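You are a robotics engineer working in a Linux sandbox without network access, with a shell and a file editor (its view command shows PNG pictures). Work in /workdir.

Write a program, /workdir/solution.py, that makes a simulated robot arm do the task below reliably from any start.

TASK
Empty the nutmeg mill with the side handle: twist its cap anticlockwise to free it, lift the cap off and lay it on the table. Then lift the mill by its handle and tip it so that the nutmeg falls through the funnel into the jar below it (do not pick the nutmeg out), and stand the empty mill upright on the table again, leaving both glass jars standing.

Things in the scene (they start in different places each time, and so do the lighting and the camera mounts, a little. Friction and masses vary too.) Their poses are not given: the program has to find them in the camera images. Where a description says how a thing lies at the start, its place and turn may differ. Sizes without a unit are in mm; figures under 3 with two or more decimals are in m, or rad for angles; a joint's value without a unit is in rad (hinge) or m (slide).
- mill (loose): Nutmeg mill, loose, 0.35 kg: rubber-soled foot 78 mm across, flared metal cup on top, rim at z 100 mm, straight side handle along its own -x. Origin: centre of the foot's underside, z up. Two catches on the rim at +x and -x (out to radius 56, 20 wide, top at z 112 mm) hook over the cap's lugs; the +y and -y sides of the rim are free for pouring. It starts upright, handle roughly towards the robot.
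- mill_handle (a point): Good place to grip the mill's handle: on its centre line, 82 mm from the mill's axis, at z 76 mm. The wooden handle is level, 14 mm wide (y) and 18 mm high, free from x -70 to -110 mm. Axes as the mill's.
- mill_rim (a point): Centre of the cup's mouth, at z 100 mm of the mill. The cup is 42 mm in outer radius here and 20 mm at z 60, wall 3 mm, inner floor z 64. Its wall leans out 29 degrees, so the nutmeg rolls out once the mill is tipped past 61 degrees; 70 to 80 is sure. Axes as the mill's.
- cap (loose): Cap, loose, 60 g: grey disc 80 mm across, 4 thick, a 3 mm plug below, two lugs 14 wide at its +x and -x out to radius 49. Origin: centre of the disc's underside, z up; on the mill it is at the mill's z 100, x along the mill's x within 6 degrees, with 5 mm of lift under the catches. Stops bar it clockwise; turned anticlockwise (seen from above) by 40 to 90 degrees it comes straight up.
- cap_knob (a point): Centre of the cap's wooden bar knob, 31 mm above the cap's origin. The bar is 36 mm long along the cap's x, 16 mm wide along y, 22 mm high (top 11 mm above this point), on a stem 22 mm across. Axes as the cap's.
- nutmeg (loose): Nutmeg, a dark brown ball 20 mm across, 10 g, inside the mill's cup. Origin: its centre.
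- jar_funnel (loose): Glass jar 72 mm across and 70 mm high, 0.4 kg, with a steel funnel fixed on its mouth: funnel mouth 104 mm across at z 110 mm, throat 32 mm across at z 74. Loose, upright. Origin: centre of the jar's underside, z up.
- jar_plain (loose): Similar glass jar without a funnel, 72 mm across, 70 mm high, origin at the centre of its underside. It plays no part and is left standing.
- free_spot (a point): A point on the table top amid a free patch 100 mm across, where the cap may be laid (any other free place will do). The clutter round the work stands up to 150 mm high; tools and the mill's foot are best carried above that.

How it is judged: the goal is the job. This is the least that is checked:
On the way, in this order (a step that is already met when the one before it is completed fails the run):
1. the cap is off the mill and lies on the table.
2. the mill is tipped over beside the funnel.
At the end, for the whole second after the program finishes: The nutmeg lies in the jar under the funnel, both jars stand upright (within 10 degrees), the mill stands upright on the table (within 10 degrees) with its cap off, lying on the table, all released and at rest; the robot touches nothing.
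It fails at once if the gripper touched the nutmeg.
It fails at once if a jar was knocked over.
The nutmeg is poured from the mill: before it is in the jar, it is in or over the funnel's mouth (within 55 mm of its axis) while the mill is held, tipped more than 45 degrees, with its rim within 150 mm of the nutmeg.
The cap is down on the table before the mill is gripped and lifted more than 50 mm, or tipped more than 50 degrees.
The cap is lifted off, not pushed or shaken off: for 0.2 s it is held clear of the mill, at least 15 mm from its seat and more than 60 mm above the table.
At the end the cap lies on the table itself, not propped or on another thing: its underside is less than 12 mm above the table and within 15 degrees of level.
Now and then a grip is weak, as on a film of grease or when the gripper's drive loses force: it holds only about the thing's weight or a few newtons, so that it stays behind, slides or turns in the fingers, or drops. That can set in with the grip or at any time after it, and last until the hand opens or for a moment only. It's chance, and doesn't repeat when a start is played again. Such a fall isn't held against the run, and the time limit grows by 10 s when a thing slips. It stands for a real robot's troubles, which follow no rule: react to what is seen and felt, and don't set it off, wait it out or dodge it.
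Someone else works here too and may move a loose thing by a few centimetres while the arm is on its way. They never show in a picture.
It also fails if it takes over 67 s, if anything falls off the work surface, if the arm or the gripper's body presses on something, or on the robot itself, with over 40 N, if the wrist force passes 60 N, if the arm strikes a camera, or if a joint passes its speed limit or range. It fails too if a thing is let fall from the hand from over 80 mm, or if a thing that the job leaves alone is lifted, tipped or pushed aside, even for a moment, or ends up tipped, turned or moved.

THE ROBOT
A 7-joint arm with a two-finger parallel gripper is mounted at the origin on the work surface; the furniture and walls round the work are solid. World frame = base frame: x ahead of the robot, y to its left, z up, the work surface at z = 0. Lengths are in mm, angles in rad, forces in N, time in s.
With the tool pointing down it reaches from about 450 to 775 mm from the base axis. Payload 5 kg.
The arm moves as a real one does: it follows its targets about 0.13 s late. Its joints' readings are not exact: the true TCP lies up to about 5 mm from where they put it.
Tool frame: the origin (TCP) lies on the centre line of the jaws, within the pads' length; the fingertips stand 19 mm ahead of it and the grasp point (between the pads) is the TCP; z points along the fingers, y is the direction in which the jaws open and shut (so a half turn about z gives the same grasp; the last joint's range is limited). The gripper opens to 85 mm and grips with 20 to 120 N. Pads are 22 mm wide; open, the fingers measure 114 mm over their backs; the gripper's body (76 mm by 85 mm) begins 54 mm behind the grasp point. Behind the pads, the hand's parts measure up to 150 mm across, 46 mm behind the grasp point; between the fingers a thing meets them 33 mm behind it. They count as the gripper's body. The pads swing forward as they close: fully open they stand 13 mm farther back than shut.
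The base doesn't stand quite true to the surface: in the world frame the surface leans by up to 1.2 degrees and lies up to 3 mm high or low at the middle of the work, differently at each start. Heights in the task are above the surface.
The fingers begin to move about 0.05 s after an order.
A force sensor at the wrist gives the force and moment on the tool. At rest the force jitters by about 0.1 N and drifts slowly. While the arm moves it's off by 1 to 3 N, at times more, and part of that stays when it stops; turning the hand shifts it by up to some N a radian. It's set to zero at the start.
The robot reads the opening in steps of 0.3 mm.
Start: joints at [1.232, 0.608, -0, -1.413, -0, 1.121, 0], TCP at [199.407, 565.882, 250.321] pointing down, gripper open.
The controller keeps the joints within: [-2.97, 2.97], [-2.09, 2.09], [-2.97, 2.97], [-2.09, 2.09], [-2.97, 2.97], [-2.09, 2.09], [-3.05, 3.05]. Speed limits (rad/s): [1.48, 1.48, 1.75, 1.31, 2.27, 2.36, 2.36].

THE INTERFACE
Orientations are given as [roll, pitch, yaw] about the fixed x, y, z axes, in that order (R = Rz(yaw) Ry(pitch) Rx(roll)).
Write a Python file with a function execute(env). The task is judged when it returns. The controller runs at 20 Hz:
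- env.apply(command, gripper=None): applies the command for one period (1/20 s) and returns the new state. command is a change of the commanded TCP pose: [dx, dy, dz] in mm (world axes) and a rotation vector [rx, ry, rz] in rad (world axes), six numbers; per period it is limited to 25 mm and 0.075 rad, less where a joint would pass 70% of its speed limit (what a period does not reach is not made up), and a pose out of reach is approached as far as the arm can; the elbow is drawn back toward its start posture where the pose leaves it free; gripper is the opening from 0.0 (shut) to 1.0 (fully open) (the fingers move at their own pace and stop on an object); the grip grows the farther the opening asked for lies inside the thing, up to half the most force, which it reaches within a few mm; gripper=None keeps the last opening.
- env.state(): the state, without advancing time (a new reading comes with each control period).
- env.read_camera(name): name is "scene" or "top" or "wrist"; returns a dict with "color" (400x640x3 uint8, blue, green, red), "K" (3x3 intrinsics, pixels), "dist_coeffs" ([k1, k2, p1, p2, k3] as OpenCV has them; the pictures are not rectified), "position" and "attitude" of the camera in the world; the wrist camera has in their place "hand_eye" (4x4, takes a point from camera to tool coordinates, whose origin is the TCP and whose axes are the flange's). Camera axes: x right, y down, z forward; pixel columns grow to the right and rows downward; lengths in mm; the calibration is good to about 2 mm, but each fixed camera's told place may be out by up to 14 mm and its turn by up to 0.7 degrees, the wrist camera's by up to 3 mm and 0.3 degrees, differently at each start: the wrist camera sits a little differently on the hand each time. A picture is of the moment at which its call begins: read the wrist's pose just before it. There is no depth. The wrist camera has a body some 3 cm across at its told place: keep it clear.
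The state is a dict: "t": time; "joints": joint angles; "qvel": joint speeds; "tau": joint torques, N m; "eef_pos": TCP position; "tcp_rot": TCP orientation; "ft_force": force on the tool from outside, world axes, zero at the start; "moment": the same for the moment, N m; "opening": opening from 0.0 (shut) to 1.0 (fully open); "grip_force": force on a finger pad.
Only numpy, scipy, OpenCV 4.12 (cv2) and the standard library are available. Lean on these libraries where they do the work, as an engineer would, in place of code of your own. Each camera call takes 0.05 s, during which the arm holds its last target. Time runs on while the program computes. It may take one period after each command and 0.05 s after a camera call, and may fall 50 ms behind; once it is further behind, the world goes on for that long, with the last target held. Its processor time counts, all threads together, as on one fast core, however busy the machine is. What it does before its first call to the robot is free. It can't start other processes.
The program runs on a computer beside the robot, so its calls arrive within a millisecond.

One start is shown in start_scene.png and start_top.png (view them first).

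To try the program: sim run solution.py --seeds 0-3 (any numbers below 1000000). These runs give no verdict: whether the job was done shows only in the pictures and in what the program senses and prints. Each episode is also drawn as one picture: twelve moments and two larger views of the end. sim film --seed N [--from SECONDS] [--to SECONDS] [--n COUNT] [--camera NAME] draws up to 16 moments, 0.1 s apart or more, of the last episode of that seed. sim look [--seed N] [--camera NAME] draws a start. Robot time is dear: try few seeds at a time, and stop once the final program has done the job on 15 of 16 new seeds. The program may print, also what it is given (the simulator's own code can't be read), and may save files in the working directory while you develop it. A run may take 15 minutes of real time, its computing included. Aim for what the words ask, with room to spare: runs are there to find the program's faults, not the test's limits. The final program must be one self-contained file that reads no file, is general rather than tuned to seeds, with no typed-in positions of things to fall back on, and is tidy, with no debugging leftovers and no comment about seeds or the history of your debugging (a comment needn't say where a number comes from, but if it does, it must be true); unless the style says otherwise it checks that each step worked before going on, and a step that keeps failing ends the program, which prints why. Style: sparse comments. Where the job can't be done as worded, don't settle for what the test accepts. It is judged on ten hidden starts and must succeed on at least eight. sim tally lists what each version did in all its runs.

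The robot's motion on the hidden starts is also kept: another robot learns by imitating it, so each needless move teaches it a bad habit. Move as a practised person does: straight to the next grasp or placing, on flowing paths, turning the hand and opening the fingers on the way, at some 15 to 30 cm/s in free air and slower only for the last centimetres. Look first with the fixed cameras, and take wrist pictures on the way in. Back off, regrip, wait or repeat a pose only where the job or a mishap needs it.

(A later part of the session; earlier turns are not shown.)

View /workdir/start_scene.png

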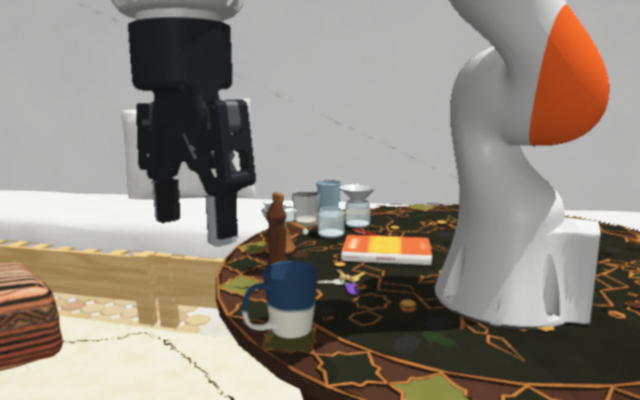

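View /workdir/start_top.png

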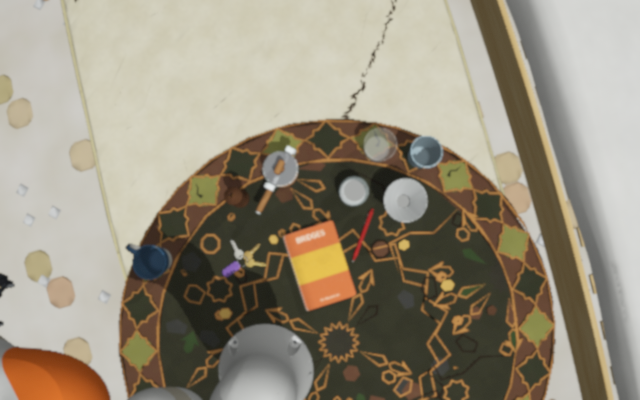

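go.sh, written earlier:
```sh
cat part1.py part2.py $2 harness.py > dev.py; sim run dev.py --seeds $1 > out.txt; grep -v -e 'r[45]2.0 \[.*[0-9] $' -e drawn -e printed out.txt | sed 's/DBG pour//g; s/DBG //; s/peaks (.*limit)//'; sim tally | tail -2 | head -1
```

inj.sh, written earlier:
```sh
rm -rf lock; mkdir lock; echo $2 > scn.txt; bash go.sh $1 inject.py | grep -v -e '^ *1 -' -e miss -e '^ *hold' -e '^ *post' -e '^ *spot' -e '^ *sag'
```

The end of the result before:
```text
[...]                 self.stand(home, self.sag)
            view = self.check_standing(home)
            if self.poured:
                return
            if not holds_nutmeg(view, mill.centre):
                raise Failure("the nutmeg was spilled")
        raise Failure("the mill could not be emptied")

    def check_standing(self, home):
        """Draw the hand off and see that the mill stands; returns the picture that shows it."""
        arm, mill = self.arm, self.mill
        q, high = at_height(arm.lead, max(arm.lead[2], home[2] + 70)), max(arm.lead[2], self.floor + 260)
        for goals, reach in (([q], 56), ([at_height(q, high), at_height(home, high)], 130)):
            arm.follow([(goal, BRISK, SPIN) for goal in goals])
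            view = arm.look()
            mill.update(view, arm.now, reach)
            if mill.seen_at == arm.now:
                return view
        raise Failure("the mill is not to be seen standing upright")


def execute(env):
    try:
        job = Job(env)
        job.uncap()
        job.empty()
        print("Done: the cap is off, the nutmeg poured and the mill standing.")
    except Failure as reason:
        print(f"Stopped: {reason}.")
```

```bash
cd /workdir; bash go.sh 26 | cut -c1-170; cat inj.sh inject.py harness.py
```

```text
seed 26: ran (22.45 s)
  : {'wrist_N': 11.56, 'joint_speed': 0.7}
    LOG 31
    2.50 r42.0 miss None 1.0
    2.75 r42.0 miss None 0.88
    post [534.   6.   0.] True
    spot [429.   51.   36.9   0.7   0.    0. ] 28.578026263688812
    grip 4.45 18.623360655737706
    twist [16.9 13.  61.6] 0.22916667
    slide [-0.03107311  0.24379709  0.27340187]
    touch 9.05 touched -2.1495772060408385 5.602125450968742 21.423360655737703 [-0.7 -0.8 -0.8 -1.  -0.9 11.4]
    laid [429.09200711  51.00488595   6.21269892]
    hold [10.0, -90.3, 9.4, 9.1, -91.2, -91.5, 8.2]
    10.10 r42.0 miss None 0.58
    10.35 r42.0 miss None 1.0
    10.60 r52.0 miss None 0.21
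    10.85 r52.0 miss None 0.17
     1 -53 98 191;  1 -35 98 171;  1 -17 127.0 184;  1 1 127.0 167;  1 19 127.0 164;  -1 -53 127.0 214;  -1 -35 127.0 199;  -1 -17 127.0 187;  -1 1 127.0 175;  -1 19 98 1
    grip 11.7 13.006791569086651
    12.50 r52.0 miss None 0.21
    13.70 r52.0 miss None 0.21
    ed 15.45 98 -74.33191138210981
    Done: the cap is off, the nutmeg poured and the mill standing.
1 run
version 12, dev.py: 1 runs, on seeds 26; peak wrist force 12 N, highest fall 34 mm, largest shift of a thing to be left alone 0 mm
rm -rf lock; mkdir lock; echo $2 > scn.txt; bash go.sh $1 inject.py | grep -v -e '^ *1 -' -e miss -e '^ *hold' -e '^ *post' -e '^ *spot' -e '^ *sag'

_plain = execute
def execute(env):
    import os
    names = open('/workdir/scn.txt').read().split()
    for i, name in enumerate(names):
        try: open(f'/workdir/lock/{i}', 'x'); break
        except FileExistsError: pass
    print('SCENARIO', name)
    kind, *arg = name.split(':'); arg = [float(a) for a in arg]
    class I:
        grips = 0; held = False; t0 = None; done = False; maxroll = 0; z0 = 0; last = None; empty = 0; p0 = None
        def state(s): return s.fake(env.state())
        def fake(s, st):
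            if s.t0 is not None and not s.done: st = dict(st, grip_force=58.)
            return st
        def read_camera(s, n):
            st = env.state(); r = env.read_camera(n)
            if kind == 'shift' and n == 'wrist' and not s.done:
                if s.grips == arg[0] and not s.held and st['eef_pos'][2] < arg[1] and s.last is not None and st['eef_pos'][2] < s.last - 5 and s.last > arg[1]:
                    s.done = True; print('INJ shift ends', st['t'], st['eef_pos'])
                elif s.grips == arg[0] and not s.held and st['eef_pos'][2] > (100 if s.grips == 0 else 125):
                    H = r['hand_eye'].copy(); H[:3, 3] += rot('xyz', st['tcp_rot']).T @ [15, 22, 0]; r = dict(r, hand_eye=H)
                s.last = st['eef_pos'][2]
            return r
        def apply(s, c, gripper=None):
            st = env.state()
            if not s.held and gripper == 0 and st['grip_force'] > 40: s.held = True; s.grips += 1; s.z0 = st['eef_pos'][2]; s.p0 = st['eef_pos']
            if gripper > .3:
                s.held = False
                if s.t0 is not None: s.done = True
            roll = np.degrees(np.arccos(-rot('xyz', st['tcp_rot'])[2, 2])); s.maxroll = max(s.maxroll, roll)
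            if s.held and s.t0 is None and kind != 'shift':
                up = st['eef_pos'][2] - s.z0; far = np.hypot(*(st['eef_pos'] - s.p0)[:2])
                if (kind == 'cap' and s.grips == 1 and far > arg[0]) or (kind == 'lift' and s.grips == 2 and up >= arg[0]) \
                   or (kind == 'back' and s.maxroll > 65 and roll < arg[0]):
                    s.t0 = st['t']; print('INJ', s.t0)
            if s.t0 is not None and not s.done:
                if st['t'] - s.t0 > arg[1] - .01 or s.empty > (3 if kind == 'cap' else 1): s.done = True
                else:
                    gripper = (22.6 if kind == 'cap' else arg[2]) / 85
                    s.empty = s.empty + 1 if st['grip_force'] < .2 else 0
            return s.fake(env.apply(c, gripper))
    _plain(I())

REST = True
_execute = execute
def execute(env):
    import pickle, os, time, traceback
    os.makedirs('/workdir/r', exist_ok=True)
    n = len(os.listdir('/workdir/r'))
    while True:
        try: f = open(f'/workdir/r/{n}.pkl', 'xb', buffering=0); break
        except FileExistsError: n += 1
    print('LOG', n)
    class W:
        def state(s): return env.state()
        def apply(s, c, gripper=None):
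            st = env.apply(c, gripper); pickle.dump(('step', np.array(c), gripper, st), f); return st
        def read_camera(s, n):
            st = env.state(); r = env.read_camera(n); pickle.dump(('shot', n, st, r), f); return r
    w = W()
    try: _execute(w)
    except Exception: print(traceback.format_exc())
    if REST:
        for k in range(2):
            w.read_camera('scene'); w.read_camera('top')
            for i in range(8): env.apply(np.zeros(6))
    w.read_camera('scene'); w.read_camera('top')
```

```bash
cd /workdir; bash inj.sh 23,27 "lift:25:99:13.9 lift:25:99:13.9" | cut -c1-170
```

```text
seed 23: ran (18.2 s)
  : {'wrist_N': 20.2, 'joint_speed': 0.54}
    LOG 32
    SCENARIO lift:25:99:13.9
    grip 4.1 18.03214285714286
    twist [-40.5 -40.9   7.8] 0.25
    slide [-0.10469401  0.78464555  0.6006107 ]
    touch 8.9 touched -3.875122127779015 12.429922968149185 20.832142857142856 [-0.6 -0.5 -0.6 -0.6 -0.9 22.2]
    laid [420.11629847 104.0005504    9.31727659]
    grip 11.6 13.006791569086651
    INJ 12.25
    Mishap at 12.4 s: the mill slipped.
    hang 52.704192396709814 0.591261454695334 57.29577951308232
    Stopped: the mill is not to be seen standing upright.
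seed 27: ran (25.95 s)
  : {'wrist_N': 16.15, 'joint_speed': 0.54}; upsets: ['jar_funnel was moved 32 mm at 16.1 s']
    LOG 33
    SCENARIO lift:25:99:13.9
    grip 4.05 18.91896955503513
    twist [ 6.6  5.9 54.6] 0.25
    slide [-1.45738546  1.69391713  0.1979911 ]
    touch 8.1 touched -0.3612649521590683 12.235917896032333 21.018969555035127 [-0.5 -0.3 -0.3 -0.2 -0.1  8.3]
    laid [448.62374738  94.10056833  11.0909663 ]
    grip 10.75 13.006791569086651
    Mishap at 11.2 s: the mill slipped.
    grip 14.1 13.006791569086651
    16.40 r52.0 [ 325.2 -340.3  106.6] [ 325.2 -340.3  106.6] 0.0 0.92 MOVED
    ed 18.45 98 77.33911468993064
    Done: the cap is off, the nutmeg poured and the mill standing.
2 run
version 13, dev.py: 2 runs, on seeds 23,27; peak wrist force 20 N, highest fall 40 mm, largest shift of a thing to be left alone 0 mm
```

```bash
cd /workdir; sim film --seed 23 --from 12.1 --to 17 --n 16; cat v.py; python3 -c "
from v import *
trace(32,12.1,16.5,1)
print()
trace(33,10.7,11.8,1)"
```

```text
picture: /workdir/pics/part_7_23.png
import cv2,numpy as np,pickle
def mont(ims,n,fn='m.png',sc=1):
    ims=[cv2.resize(i,None,fx=sc,fy=sc,interpolation=cv2.INTER_AREA if sc<1 else cv2.INTER_CUBIC) for i in ims]
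    ims=[i if i.ndim==3 else cv2.cvtColor(i,cv2.COLOR_GRAY2BGR) for i in ims]
    while len(ims)%n: ims.append(ims[0]*0)
    cv2.imwrite(fn,np.vstack([np.hstack(ims[i:i+n]) for i in range(0,len(ims),n)]))
def L(f): return pickle.load(open(f,'rb'))
from scipy.spatial.transform import Rotation as Ro
def pose(c,s=None):
    if 'hand_eye' in c:
        R=Ro.from_euler('xyz',s['tcp_rot']).as_matrix(); H=c['hand_eye']
        return R@H[:3,:3], R@H[:3,3]+s['eef_pos']
    return Ro.from_euler('xyz',c['attitude']).as_matrix(), c['position']
def proj(c,P,s=None):
    R,t=pose(c,s); q=(P-t)@R; x=q[...,:2]/q[...,2:]; r2=(x*x).sum(-1,keepdims=True)
    return x*(1+c['dist_coeffs'][0]*r2)*c['K'][0,0]+c['K'][:2,2]
def rect(c,z,s=None,grid=True):
    X,Y=np.meshgrid(np.arange(750,150,-1.),np.arange(450,-550,-1.),indexing='ij')
    uv=proj(c,np.dstack([X,Y,X*0+z]),s).astype(np.float32)
    im=cv2.remap(c['color'],uv,None,cv2.INTER_CUBIC)
    if grid:
        for x in range(200,750,100): cv2.line(im,(0,750-x),(1000,750-x),(0,255,0),1); cv2.putText(im,str(x),(0,750-x),0,.5,(0,0,255),1)
        for y in range(-500,450,100): cv2.line(im,(450-y,0),(450-y,600),(0,255,0),1); cv2.putText(im,str(y),(450-y,15),0,.5,(0,0,255),1)
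        cv2.circle(im,(450,750),450,(255,255,0),1)
    return im
def RL(n):
    f=open(f'r/{n}.pkl','rb'); st=[];sh=[]
    while True:
        try: e=pickle.load(f)
        except Exception: break
        (st if e[0]=='step' else sh).append(e[1:])
    return st,sh
def trace(n,t0,t1,k=1):
    st,sh=RL(n); np.set_printoptions(precision=2,suppress=True,linewidth=200)
    for c,g,s in st[::k]:
        if t0<=s['t']<=t1:
            R=Ro.from_euler('xyz',s['tcp_rot']).as_matrix()
            print('%.2f'%s['t'],s['eef_pos'].round(1),np.degrees(s['tcp_rot']).round(0),'F',s['ft_force'].round(1),'Mt',(R.T@s['moment']).round(3)*1000,'o %.1f g %.1f'%(s['opening']*85,s['grip_force']))
def shots(n,t0,t1,cols=4,sc=.75,k=1,fn='m.png'):
    st,sh=RL(n); o=[]
    for nm,s,r in sh:
        if t0<=s['t']<=t1:
            im=r['color'].copy(); cv2.putText(im,'%.2f'%s['t'],(5,25),0,.8,(0,0,255),2); o.append(im)
    mont(o[::k],cols,fn,sc)
def ends(ns,fn='m2.png'):
    o=[]
    for n in ns:
        st,sh=RL(n); a=sh[0][2]['color'][100:260,200:520]; b=sh[-1][2]['color'][100:260,200:520].copy(); c=sh[-2][2]['color'][130:250,170:410]
        cv2.putText(b,str(n),(5,25),0,.8,(0,0,255),2)
        o+=[cv2.resize(x,(640,320),interpolation=cv2.INTER_CUBIC) for x in (a,b,c)]
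    mont(o,3,fn)
def speeds(ns,fn='m.png'):
    o=[]
    for n in ns:
        st,sh=RL(n); t=np.array([s['t'] for c,g,s in st]); P=np.array([s['eef_pos'] for c,g,s in st])
        R=Ro.from_euler('xyz',[s['tcp_rot'] for c,g,s in st]); w=(R[1:]*R[:-1].inv()).magnitude()/np.diff(t)
        v=np.linalg.norm(np.diff(P,axis=0),axis=1)/np.diff(t); F=np.array([np.linalg.norm(s['ft_force']) for c,g,s in st])
        im=np.full((330,1900,3),255,np.uint8); k=1900/max(t[-1],22)
        for y in (0,100,200,300): cv2.line(im,(0,320-y),(1900,320-y),(220,220,220))
        for x in range(int(t[-1])+1): cv2.putText(im,str(x),(int(x*k),12),0,.4,(0,0,0))
        for tt,y,col in ((t[1:],v,(255,0,0)),(t[1:],w*200,(0,160,0)),(t,P[:,2],(150,150,150)),(t,F*8,(0,0,255)),(t,[s['opening']*85 for c,g,s in st],(200,0,200))):
            cv2.polylines(im,[np.c_[tt*k,320-np.array(y)].astype(np.int32)],False,col,1,cv2.LINE_AA)
        o.append(im)
    mont(o,1,fn)
12.10 [464.2   2.1  91.2] [180.   0. -41.] F [-1.5 -0.4 -5.4] Mt [  -4. -296.  -18.] o 13.0 g 60.2
12.15 [464.2   2.1  95.8] [180.   0. -41.] F [-1.5 -1.  -5.6] Mt [  17. -294.    5.] o 13.0 g 60.2
12.20 [464.2   2.1 102. ] [180.   0. -41.] F [-1.6 -1.  -4.8] Mt [   4. -287.   -8.] o 13.0 g 60.2
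12.25 [464.3   2.1 109.5] [180.   0. -41.] F [-1.5 -0.6 -4.7] Mt [  -2. -295.  -10.] o 13.0 g 60.2
12.30 [464.3   2.1 118.4] [180.   0. -41.] F [-1.4 -0.7 -4.3] Mt [   3. -288.  -15.] o 13.0 g 60.2
12.35 [464.5   2.1 128.3] [180.   0. -41.] F [-0.5 -2.4 -2.1] Mt [-114.  180.   26.] o 13.9 g 3.3
12.40 [464.6   2.1 138.8] [180.   0. -41.] F [ 1.2 -2.2 -3.4] Mt [ 83. 386. -32.] o 13.9 g 2.3
12.45 [464.8   2.1 149.9] [-180.   -0.  -41.] F [ 0.3 -3.5  6.4] Mt [-164.  462.   23.] o 13.9 g 3.2
12.50 [465.5   2.1 152.4] [-180.   -0.  -41.] F [-1.9  1.4 10.6] Mt [ 210. -575.  -26.] o 13.9 g 3.5
12.55 [465.2   2.2 149.5] [-180.   -0.  -41.] F [-2.   1.5 10.7] Mt [ 449. -591.  -27.] o 13.9 g 7.9
12.65 [464.9   2.  153.6] [-180.   -0.  -41.] F [-0.3 -1.7 -1.9] Mt [95. 89. -9.] o 13.9 g 1.8
12.70 [465.2   2.1 155.3] [-180.   -0.  -41.] F [-0.6 -1.9 -3.5] Mt [-135.  190.  -31.] o 13.9 g 2.9
12.75 [465.1   2.2 155.7] [-180.   -0.  -41.] F [-0.2 -0.8 -4.6] Mt [159. 126.  -1.] o 13.9 g 3.0
12.80 [464.9   2.5 155.5] [-180.   -0.  -41.] F [-1.1 -1.1 -0.8] Mt [-118.  -41.  -16.] o 13.9 g 2.4
12.85 [464.3   2.9 155. ] [-180.   -0.  -41.] F [-0.3 -1.9  2.7] Mt [-42. 156. -23.] o 13.9 g 1.4
12.90 [463.3   3.8 154.3] [-180.   -0.  -41.] F [-0.5 -1.7  2.5] Mt [-39. 167. -21.] o 13.9 g 1.4
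12.95 [461.9   5.  153.6] [-180.   -0.  -41.] F [-0.1 -1.9  2.6] Mt [-30. 162.  -5.] o 13.9 g 1.4
13.00 [460.1   6.6 152.9] [-180.   -0.  -41.] F [-0.4 -1.5  3. ] Mt [ -4. 147.   2.] o 13.9 g 1.4
13.05 [458.1   8.4 152.2] [-180.   -0.  -41.] F [-1.1 -1.2  1.7] Mt [ -3. 124.  -9.] o 13.9 g 1.4
13.10 [455.8  10.3 151.4] [-180.   -0.  -41.] F [-0.9 -0.6  2.1] Mt [ 22. 116.  -3.] o 13.9 g 1.4
13.15 [453.5  12.3 150.7] [-180.   -0.  -41.] F [-0.8 -1.4  2.7] Mt [21. 92.  1.] o 13.9 g 1.5
13.20 [451.2  14.3 149.9] [-180.   -0.  -41.] F [-1.2 -1.2  2.6] Mt [32. 77. -4.] o 13.9 g 1.5
13.25 [449.   16.3 149.2] [-180.   -0.  -41.] F [-1.  -1.4  2.6] Mt [21. 55. 10.] o 13.9 g 1.5
13.30 [446.8  18.2 148.3] [-180.   -0.  -41.] F [-0.9 -1.4  2.5] Mt [19. 58.  4.] o 13.9 g 1.5
13.35 [444.6  20.1 147.5] [-180.   -0.  -41.] F [-1.2 -1.1  3.3] Mt [42. 27. -6.] o 13.9 g 1.5
13.40 [442.4  21.9 146.6] [-180.   -0.  -41.] F [-1.3 -1.3  2.6] Mt [35. 18. 12.] o 13.9 g 1.5
13.45 [440.4  23.7 145.7] [-180.   -0.  -41.] F [-1.4 -0.7  2.2] Mt [34.  8.  0.] o 13.9 g 1.5
13.50 [438.3  25.5 144.7] [-180.   -0.  -41.] F [-1.4 -1.1  3.1] Mt [ 39. -28.  -6.] o 13.9 g 1.6
13.55 [436.4  27.2 143.8] [-180.   -0.  -41.] F [-0.7 -0.8  3. ] Mt [ 50. -41.  -2.] o 13.9 g 1.6
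13.60 [434.5  28.8 142.8] [-180.   -0.  -41.] F [-0.8 -0.6  2.2] Mt [ 41. -72.  -6.] o 13.9 g 1.6
13.65 [432.8  30.2 141.9] [-180.   -0.  -41.] F [-1.3 -0.9  2.2] Mt [ 53. -81.   7.] o 13.9 g 1.6
13.70 [431.4  31.4 141.1] [-180.   -0.  -41.] F [-1.6  0.1  1.9] Mt [  38. -104.  -24.] o 13.9 g 1.6
13.75 [430.3  32.4 140.5] [-180.   -0.  -41.] F [-1.4 -0.3  2.3] Mt [  63. -121.  -10.] o 13.9 g 1.6
13.80 [429.7  33.  140.1] [-180.   -0.  -41.] F [-1.5 -0.4  3.1] Mt [  76. -120.   -1.] o 13.9 g 1.7
13.85 [429.1  33.4 139.8] [-180.   -0.  -41.] F [-1.4 -0.2  3.4] Mt [  93. -133.   -7.] o 13.9 g 1.9
13.90 [428.9  33.6 139.6] [-180.   -0.  -41.] F [-1.3 -1.5 -0.1] Mt [-13.   6.  -1.] o 19.8 g 0.0
13.95 [428.7  33.6 139.5] [180.   0. -41.] F [-1.4 -1.6  0.2] Mt [ 4. 13.  6.] o 27.2 g 0.0
14.00 [428.6  33.7 139.4] [180.   0. -41.] F [-1.1 -1.5  0. ] Mt [12. -2.  8.] o 33.4 g 0.0
14.05 [428.6  33.8 139.4] [180.   0. -41.] F [-1.3 -1.5  0. ] Mt [8. 9. 4.] o 34.0 g 0.0
14.10 [428.6  33.8 139.6] [180.   0. -41.] F [-1.2 -1.5 -0.6] Mt [ 8.  8. 11.] o 34.0 g 0.0
14.15 [428.6  33.8 140.1] [180.   0. -41.] F [-1.2 -0.8 -0.4] Mt [8. 9. 3.] o 34.0 g 0.0
14.20 [428.6  33.8 141.1] [180.   0. -41.] F [-1.1 -1.1 -0.6] Mt [-16.   6. -14.] o 34.0 g 0.0
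14.25 [428.4  33.8 142.6] [180.   0. -41.] F [-1.3 -1.  -0.1] Mt [-14. -91. -19.] o 34.0 g 0.2
14.30 [428.5  33.8 144.6] [180.   0. -41.] F [-1.4 -0.5 -0. ] Mt [-22. -19.  -6.] o 34.0 g 0.0
14.35 [428.6  33.8 146.5] [180.   0. -41.] F [-1.6 -1.2 -0.3] Mt [-39. -11. -17.] o 34.0 g 0.1
14.40 [428.6  33.8 148.2] [-180.   -0.  -41.] F [-1.3 -0.9  0.1] Mt [ 13.   9. -20.] o 34.0 g 0.0
14.50 [428.7  33.8 150.1] [-180.   -0.  -41.] F [-1.  -0.6  0.2] Mt [  6.   2. -11.] o 34.0 g 0.0
14.55 [428.6  33.8 150.5] [-180.   -0.  -41.] F [-0.9 -0.7 -0.2] Mt [ 4.  2. -1.] o 34.0 g 0.0
14.60 [428.6  33.8 151. ] [-180.    0.  -41.] F [-1.  -0.6 -0.5] Mt [ 9.  3. -6.] o 34.0 g 0.0
14.65 [428.6  33.8 152.1] [180.   0. -41.] F [-1.1 -0.8 -0.7] Mt [  8.  -0. -22.] o 34.0 g 0.0
14.70 [428.5  33.8 154.2] [180.   0. -41.] F [-0.9 -1.  -2.1] Mt [-17.  -1.  -4.] o 34.0 g 0.0
14.75 [428.5  33.8 157.7] [180.   0. -41.] F [-1.5 -1.2 -2.1] Mt [-7.  5. -9.] o 34.0 g 0.0
14.80 [428.5  33.8 162.6] [180.   0. -41.] F [-0.8 -0.6 -1.8] Mt [-1.  4. -2.] o 34.0 g 0.0
14.85 [428.5  33.8 168.9] [180.   0. -41.] F [-0.8 -1.  -0.5] Mt [ 9.  6. -5.] o 34.0 g 0.0
14.90 [428.6  33.8 176.2] [180.   0. -41.] F [-1.  -0.6 -0. ] Mt [11. -1.  7.] o 34.0 g 0.0
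14.95 [428.7  33.8 184.1] [180.   0. -41.] F [-1.  -1.1 -0.2] Mt [1. 5. 3.] o 34.0 g 0.0
15.00 [428.7  33.8 192.3] [180.   0. -41.] F [-0.8 -1.9 -0.1] Mt [  1. -12.   8.] o 34.0 g 0.0
15.05 [428.8  33.8 200.7] [180.   0. -41.] F [-1.1 -2.  -0.8] Mt [-1.  2.  4.] o 34.0 g 0.0
15.10 [428.8  33.8 209.1] [-180.    0.  -41.] F [-1.1 -0.6 -0.1] Mt [-15.  12.  -2.] o 34.0 g 0.0
15.15 [428.8  33.8 217.6] [-180.    0.  -41.] F [-1.4 -0.9  0.4] Mt [13.  3. -7.] o 34.0 g 0.0
15.20 [428.8  33.8 226. ] [-180.    0.  -41.] F [-1.6 -0.8 -0.3] Mt [-12.  -2. -15.] o 34.0 g 0.0
15.25 [429.   33.6 234.3] [-180.    0.  -41.] F [-1.6 -0.5  0. ] Mt [ -8.  -9. -10.] o 34.0 g 0.0
15.30 [429.5  33.3 242.2] [-180.   -0.  -41.] F [-2.4 -0.2  0.3] Mt [ -9. -47.   7.] o 34.0 g 0.0
15.35 [430.6  32.2 249.2] [-180.   -0.  -41.] F [-1.7 -0.4  0.9] Mt [  4. -39.  -5.] o 34.0 g 0.0
15.40 [432.7  30.4 254.9] [-180.   -0.  -41.] F [-3.   0.3  2.2] Mt [  4. -73.  -2.] o 34.0 g 0.0
15.45 [435.9  27.6 259.2] [-180.   -0.  -41.] F [-2.7  0.1  1.4] Mt [  3. -50. -20.] o 34.0 g 0.0
15.50 [440.   23.9 262.1] [-180.   -0.  -41.] F [-2.1  0.2  1.6] Mt [ 18. -43.  -6.] o 34.0 g 0.0
15.55 [444.9  19.6 263.7] [-180.   -0.  -41.] F [-1.4  0.3  0.7] Mt [ -3.  -3. -19.] o 34.0 g 0.0
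15.60 [449.8  15.1 264.6] [-180.   -0.  -41.] F [-1.1 -1.   0.4] Mt [-1. 35. -4.] o 34.0 g 0.0
15.65 [454.4  11.  265. ] [-180.   -0.  -41.] F [-0.3 -1.1 -0.2] Mt [-4. 57. -5.] o 34.0 g 0.0
15.70 [458.1   7.7 265.2] [-180.   -0.  -41.] F [-0.9 -1.4 -0.3] Mt [-12.  77. -14.] o 34.0 g 0.0
15.75 [460.7   5.3 265.3] [-180.   -0.  -41.] F [-0.6 -1.9  0.3] Mt [-8. 74.  5.] o 34.0 g 0.0

10.70 [432.1 -45.2  79.1] [180.  -0.   6.] F [-0.8 -0.8  2.5] Mt [27. 83. 33.] o 13.0 g 58.9
10.75 [432.1 -45.3  79.1] [180.  -0.   6.] F [-1.2 -0.8  2.6] Mt [36. 47. 28.] o 13.0 g 59.0
10.80 [432.1 -45.2  79.1] [180.  -0.   6.] F [-0.9 -0.8  2.7] Mt [23. 40. 26.] o 13.0 g 59.0
10.85 [432.1 -45.2  79.1] [-180.   -0.    6.] F [-1.2 -0.5  0.9] Mt [ 90. -68.  45.] o 13.0 g 58.7
10.90 [432.1 -45.2  79.1] [-180.   -0.    6.] F [-0.1 -0.  -0.5] Mt [160. 107.  -3.] o 13.0 g 58.6
10.95 [432.1 -45.2  79.3] [-180.   -0.    6.] F [-0.4  0.4 -1.9] Mt [165.  12. -14.] o 13.0 g 58.3
11.00 [432.  -45.2  79.7] [-180.    0.    6.] F [-0.4  0.3 -2.7] Mt [124. -32. -11.] o 13.0 g 58.4
11.05 [432.  -45.2  80.6] [-180.    0.    6.] F [-0.2  0.  -2.7] Mt [ 69. -13. -17.] o 13.0 g 58.4
11.10 [432.  -45.2  82. ] [-180.    0.    6.] F [-0.5  0.4 -2.4] Mt [ 24. -11.   7.] o 13.0 g 58.4
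11.15 [432.  -45.2  83.9] [-180.    0.    6.] F [-0.5 -0.1 -2.6] Mt [ 14. -26.   2.] o 13.0 g 58.4
11.20 [432.  -45.2  86.2] [-180.    0.    6.] F [-0.5  0.2  0. ] Mt [ 36. -67.  -5.] o 13.0 g 58.3
11.25 [432.2 -45.2  86.4] [180.  -0.   6.] F [-1.2  0.1 -0. ] Mt [  31. -122.    9.] o 13.0 g 58.5
11.30 [432.  -45.2  85.3] [-180.    0.    6.] F [-1.9 -0.6 -0.5] Mt [ 12. -91.  -1.] o 13.0 g 58.5
11.35 [432.  -45.2  84.5] [-180.    0.    6.] F [-1.7 -0.2 -0.3] Mt [ 26. -85.  -3.] o 13.0 g 58.4
11.40 [432.  -45.2  83.9] [-180.    0.    6.] F [-1.7 -0.  -0.1] Mt [ 18. -89.  -4.] o 13.0 g 58.4
11.45 [432.1 -45.2  83.3] [-180.    0.    6.] F [-1.4 -0.3 -0.1] Mt [ 31. -85.  -9.] o 13.0 g 58.4
11.50 [432.2 -45.2  82.7] [-180.    0.    6.] F [-1.6 -0.1  0.1] Mt [ 44. -91.  -3.] o 13.0 g 58.4
11.55 [432.3 -45.2  82.1] [-180.    0.    6.] F [-1.5 -0.5  0.1] Mt [ 37. -80.  -5.] o 13.0 g 58.4
11.60 [432.5 -45.2  81.5] [-180.    0.    6.] F [-1.6 -0.4  0.1] Mt [ 50. -82.  -8.] o 13.0 g 58.4
11.65 [432.6 -45.2  81. ] [-180.    0.    6.] F [-1.7 -0.5  0.2] Mt [ 71. -96.   2.] o 13.0 g 58.4
11.70 [432.6 -45.1  80.6] [-180.    0.    6.] F [-1.5 -0.2  0.2] Mt [ 78. -95. -11.] o 13.0 g 58.4
11.75 [432.7 -45.1  80.4] [-180.    0.    6.] F [-0.8 -0.   0. ] Mt [ -4. -26.   1.] o 18.9 g 0.0
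11.80 [432.8 -45.1  80.3] [-180.    0.    6.] F [-0.7 -0.2 -0. ] Mt [-12. -22.   2.] o 26.3 g 0.0
```

```bash
cd /workdir; cat > t11.py <<'E'
from v import *
for n in range(8,34):
    st,sh=RL(n); S=[s for c,g,s in st]
    idx=[i for i in range(1,len(S)) if S[i]['grip_force']>40>=S[i-1]['grip_force'] and S[i]['opening']*85<15 and S[i]['eef_pos'][2]<95]
    for i in idx[:2]:
        z0=S[i]['eef_pos'][2]; m=lambda s:-(Ro.from_euler('xyz',s['tcp_rot']).as_matrix().T@s['moment'])[1]*1000
        m0=m(S[i-8]); print(n,'%.1f'%S[i]['t'],' '.join('%.0f:%d'%(s['eef_pos'][2]-z0,m(s)-m0) for s in S[i:i+20] if s['eef_pos'][2]-z0>.8)[:110])
E
python3 t11.py
```

View /workdir/pics/part_7_23.png

```text
8 10.9 2:263 3:259 5:221 7:269 11:247 16:260 22:240 29:247 38:239 48:257 58:282 80:201 89:261
8 19.9 2:312 3:272 5:249 7:268 11:241 16:249 22:263 29:275 38:253 48:241 58:270 80:221 89:288
9 11.7 2:325 3:254 5:231 7:255 11:250 16:260 22:254 29:271 38:253 48:244 58:248 80:201 89:277
10 10.9 2:264 3:251 5:224 7:270 11:246 16:260 22:240 29:247 38:239 48:257 58:283 80:201 89:261
11 10.6 2:242 3:251 5:259 7:247 11:245 16:248 22:246 29:253 38:254 48:246 58:263 80:203 89:263
12 11.2 2:275 3:255 5:241 7:249 11:257 16:243 22:264 29:270 38:248 48:243 58:250 80:176 89:269
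13 10.1 2:379 3:320 5:305 7:310 11:331 16:334 22:330 29:322 38:315 48:301 58:322 80:235 89:342
14 10.2 2:402 3:336 5:323 7:341 11:357 16:361 22:347 29:345 38:343 48:334 58:339 80:257 89:356
15 12.5 2:-90 3:-128 5:-118 7:-128 11:-125 16:-117 22:-65 28:-57 34:-19 38:17 41:26 44:12 45:0
15 22.9 1:372 3:305 5:293 7:302 11:311 15:316 22:312 29:322 38:309 48:313 58:307 80:223 89:340
16 12.1 2:387 3:309 5:314 7:323 11:324 16:330 22:333 29:324 38:326 48:314 58:339 80:265 89:338
17 10.7 2:396 3:310 5:321 7:319 11:336 16:334 22:332 29:331 38:338 48:326 58:340 80:260 89:353
18 12.6 2:264 3:271 5:254 7:245 11:260 16:249 22:248 29:254 38:248 48:241 58:264 80:201 89:275
20 11.8 2:275 3:268 5:268 7:270 11:279 16:268 22:257 29:271 38:253 48:263 58:248 80:199 89:295
22 10.8 2:3 3:-23 5:-61 7:-66 7:143 6:153 5:149 5:127 4:140 4:145 3:129 2:134 2:132
22 14.2 2:346 3:279 5:280 7:292 11:298 16:289 22:293 29:304 38:288 48:279 58:300 80:232 89:299
23 11.3 2:335 3:308 5:267 7:268 11:235 16:556 22:246 29:249 38:244 48:272 58:255 80:209 89:277
23 19.1 2:349 3:300 5:292 7:290 11:301 16:308 22:294 29:321 38:284 48:285 58:288 80:222 89:322
24 10.8 1:269 3:229 5:221 7:204 11:211 16:235 22:236 29:225 38:212 48:-151 58:-340 70:-331 72:582
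25 11.0 2:373 3:313 5:290 7:291 11:312 16:318 22:314 29:315 38:309 48:290 58:319 80:251 89:340
26 11.9 2:267 3:265 5:265 7:257 11:265 16:266 22:274 29:253 38:259 48:260 58:274 80:236 89:284
27 11.6 1:337 3:283 5:272 7:286 11:287 16:286 22:281 29:288 38:281 48:-188 58:-385 70:-448 72:582
28 11.6 2:311 3:256 5:245 7:248 11:238 16:245 22:-177 29:-280 37:41 38:142 34:117 32:-65 31:-37
28 16.6 2:-82 3:-96 5:-112 7:-108 7:111 6:134 5:134 5:149 4:90 4:45 3:95 3:499 2:831
30 10.8 2:260 3:252 5:238 7:253 11:251 16:248 22:263 29:256 38:251 48:243 58:253 80:226 89:280
31 11.7 2:429 3:350 5:335 7:359 11:365 16:350 22:374 29:371 38:359 48:364 58:379 80:306 89:398
32 11.6 1:339 3:282 5:276 7:277 11:290 16:288 22:281 29:289 38:282 48:-185 58:-391 70:-467 72:569
33 10.7 2:-2 3:-4 5:10 7:51 7:106 6:75 5:69 5:72 4:69 4:74 3:63 2:65 2:79
33 14.1 2:355 3:282 5:305 7:298 11:317 16:329 22:328 29:334 38:308 48:316 58:329 80:262 89:337
```

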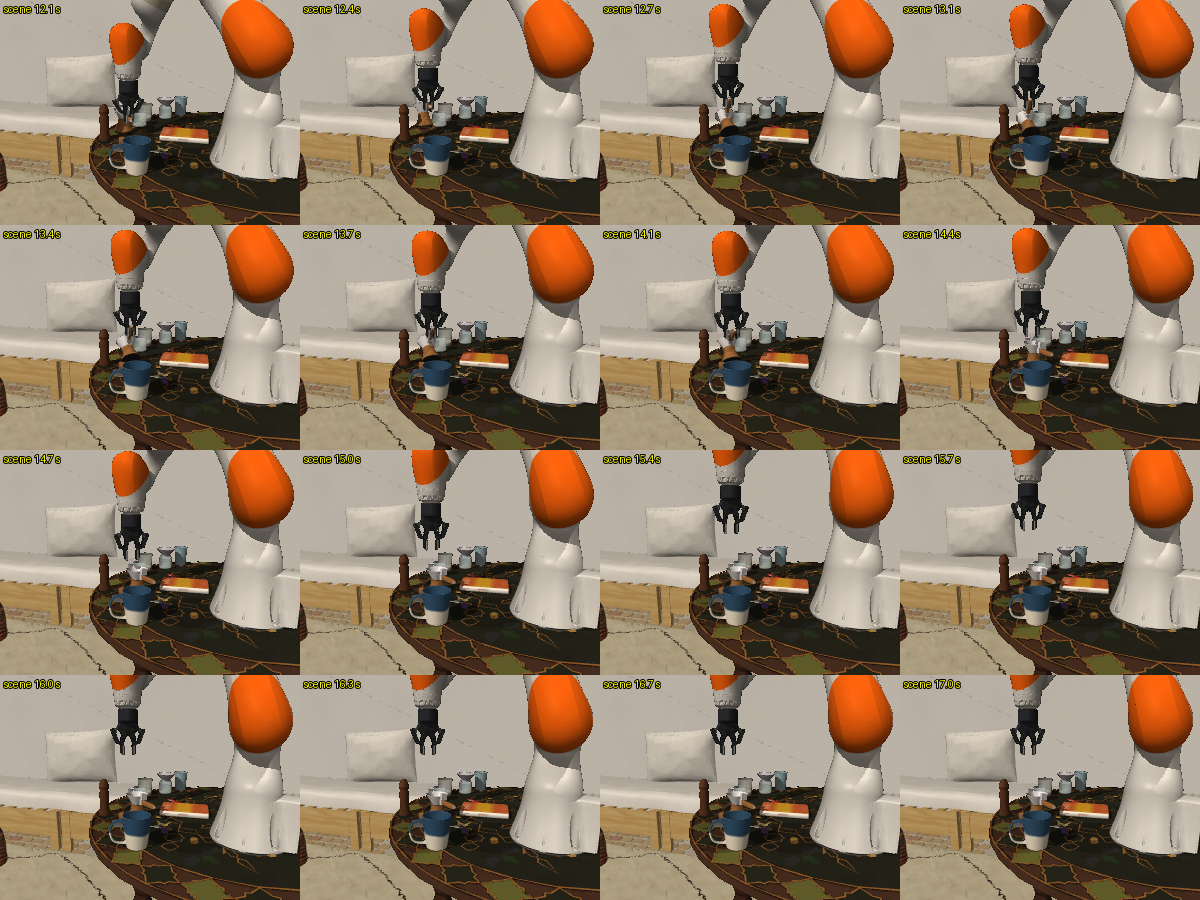

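```bash
cd /workdir; python3 -c "
from v import *
shots(32,12.5,20,3,1)"; grep -a -A30 'seed 23' out.txt | head -0; grep -a 'r42' out.txt | head -30
```

View /workdir/m.png

```text
    DBG 2.20 r42.0 miss None 0.5
    DBG 2.45 r42.0 [527.2 -53.3 106.1] [527.2 -53.3 106.1] -43.0 0.68 
    DBG 2.70 r42.0 [527.1 -53.1 104.5] [527.1 -53.1 104.7] -41.2 1.0 
    DBG 2.95 r42.0 [527.2 -52.3 104.5] [527.1 -52.6 104.5] -41.0 1.0 
    DBG 3.20 r42.0 [527.3 -52.1 104.9] [527.3 -52.1 104.9] -40.9 0.59 
    DBG 3.45 r42.0 [527.4 -52.1 104.8] [527.3 -52.1 104.8] -40.9 0.5 
    DBG 10.25 r42.0 [527.7 -53.6 104.8] [527.4 -52.3 104.8] -41.2 0.5 
    DBG 10.50 r42.0 [527.8 -53.  104.5] [527.7 -52.9 104.5] -40.9 0.75 
    DBG 10.75 r42.0 [528.  -52.9 104.2] [527.9 -52.9 104.2] -40.8 0.71 
    DBG 11.00 r42.0 [528.1 -52.9 104.3] [528.  -52.9 104.3] -40.8 0.67 
    DBG 14.40 r42.0 miss None 0.42
    DBG 15.75 r42.0 miss None 1.0
    DBG 2.15 r42.0 miss None 0.71
    DBG 2.40 r42.0 [515.7 -36.5 105.3] [515.7 -36.5 105.3] 4.5 1.0 
    DBG 2.65 r42.0 [515.4 -37.2 103.7] [515.5 -37.  104.1] 4.6 1.0 
    DBG 2.90 r42.0 [514.9 -36.9 102.8] [515.1 -36.9 103.2] 4.8 0.91 
    DBG 3.15 r42.0 [514.6 -36.8 102.8] [514.6 -36.8 102.9] 5.5 0.58 
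    DBG 3.40 r42.0 [514.5 -36.8 102.9] [514.6 -36.8 102.9] 5.9 0.5 
    DBG 9.15 r42.0 [516.3 -38.1 102.9] [515.2 -37.3 102.9] 6.9 0.73 
    DBG 9.40 r42.0 [516.1 -37.6 102.9] [515.6 -37.4 102.9] 7.1 1.0 
    DBG 9.65 r42.0 [515.7 -37.  102.9] [515.7 -37.1 102.9] 5.9 0.92 
    DBG 9.90 r42.0 [515.6 -36.6 103. ] [515.6 -36.6 103. ] 5.9 0.75 
    DBG 10.15 r42.0 [515.6 -36.5 103. ] [515.6 -36.6 103. ] 5.9 0.67 
    DBG 12.60 r42.0 [516.  -39.9 103.1] [515.8 -38.1 103.1] 5.3 0.83 
    DBG 12.85 r42.0 [516.  -39.8 103. ] [516.  -39.6 103. ] 5.0 0.83 
    DBG 13.10 r42.0 [516.  -39.7 103. ] [516.  -39.7 103. ] 5.0 0.79 
    DBG 13.35 r42.0 [516.  -39.5 103. ] [516.  -39.6 103. ] 5.0 0.7 
    DBG 13.60 r42.0 [516.1 -39.4 103.2] [516.  -39.5 103.1] 5.0 0.67 
    DBG 23.50 r42.0 [516.5 -43.2 103.3] [516.2 -40.9 103.2] 4.1 0.83
```

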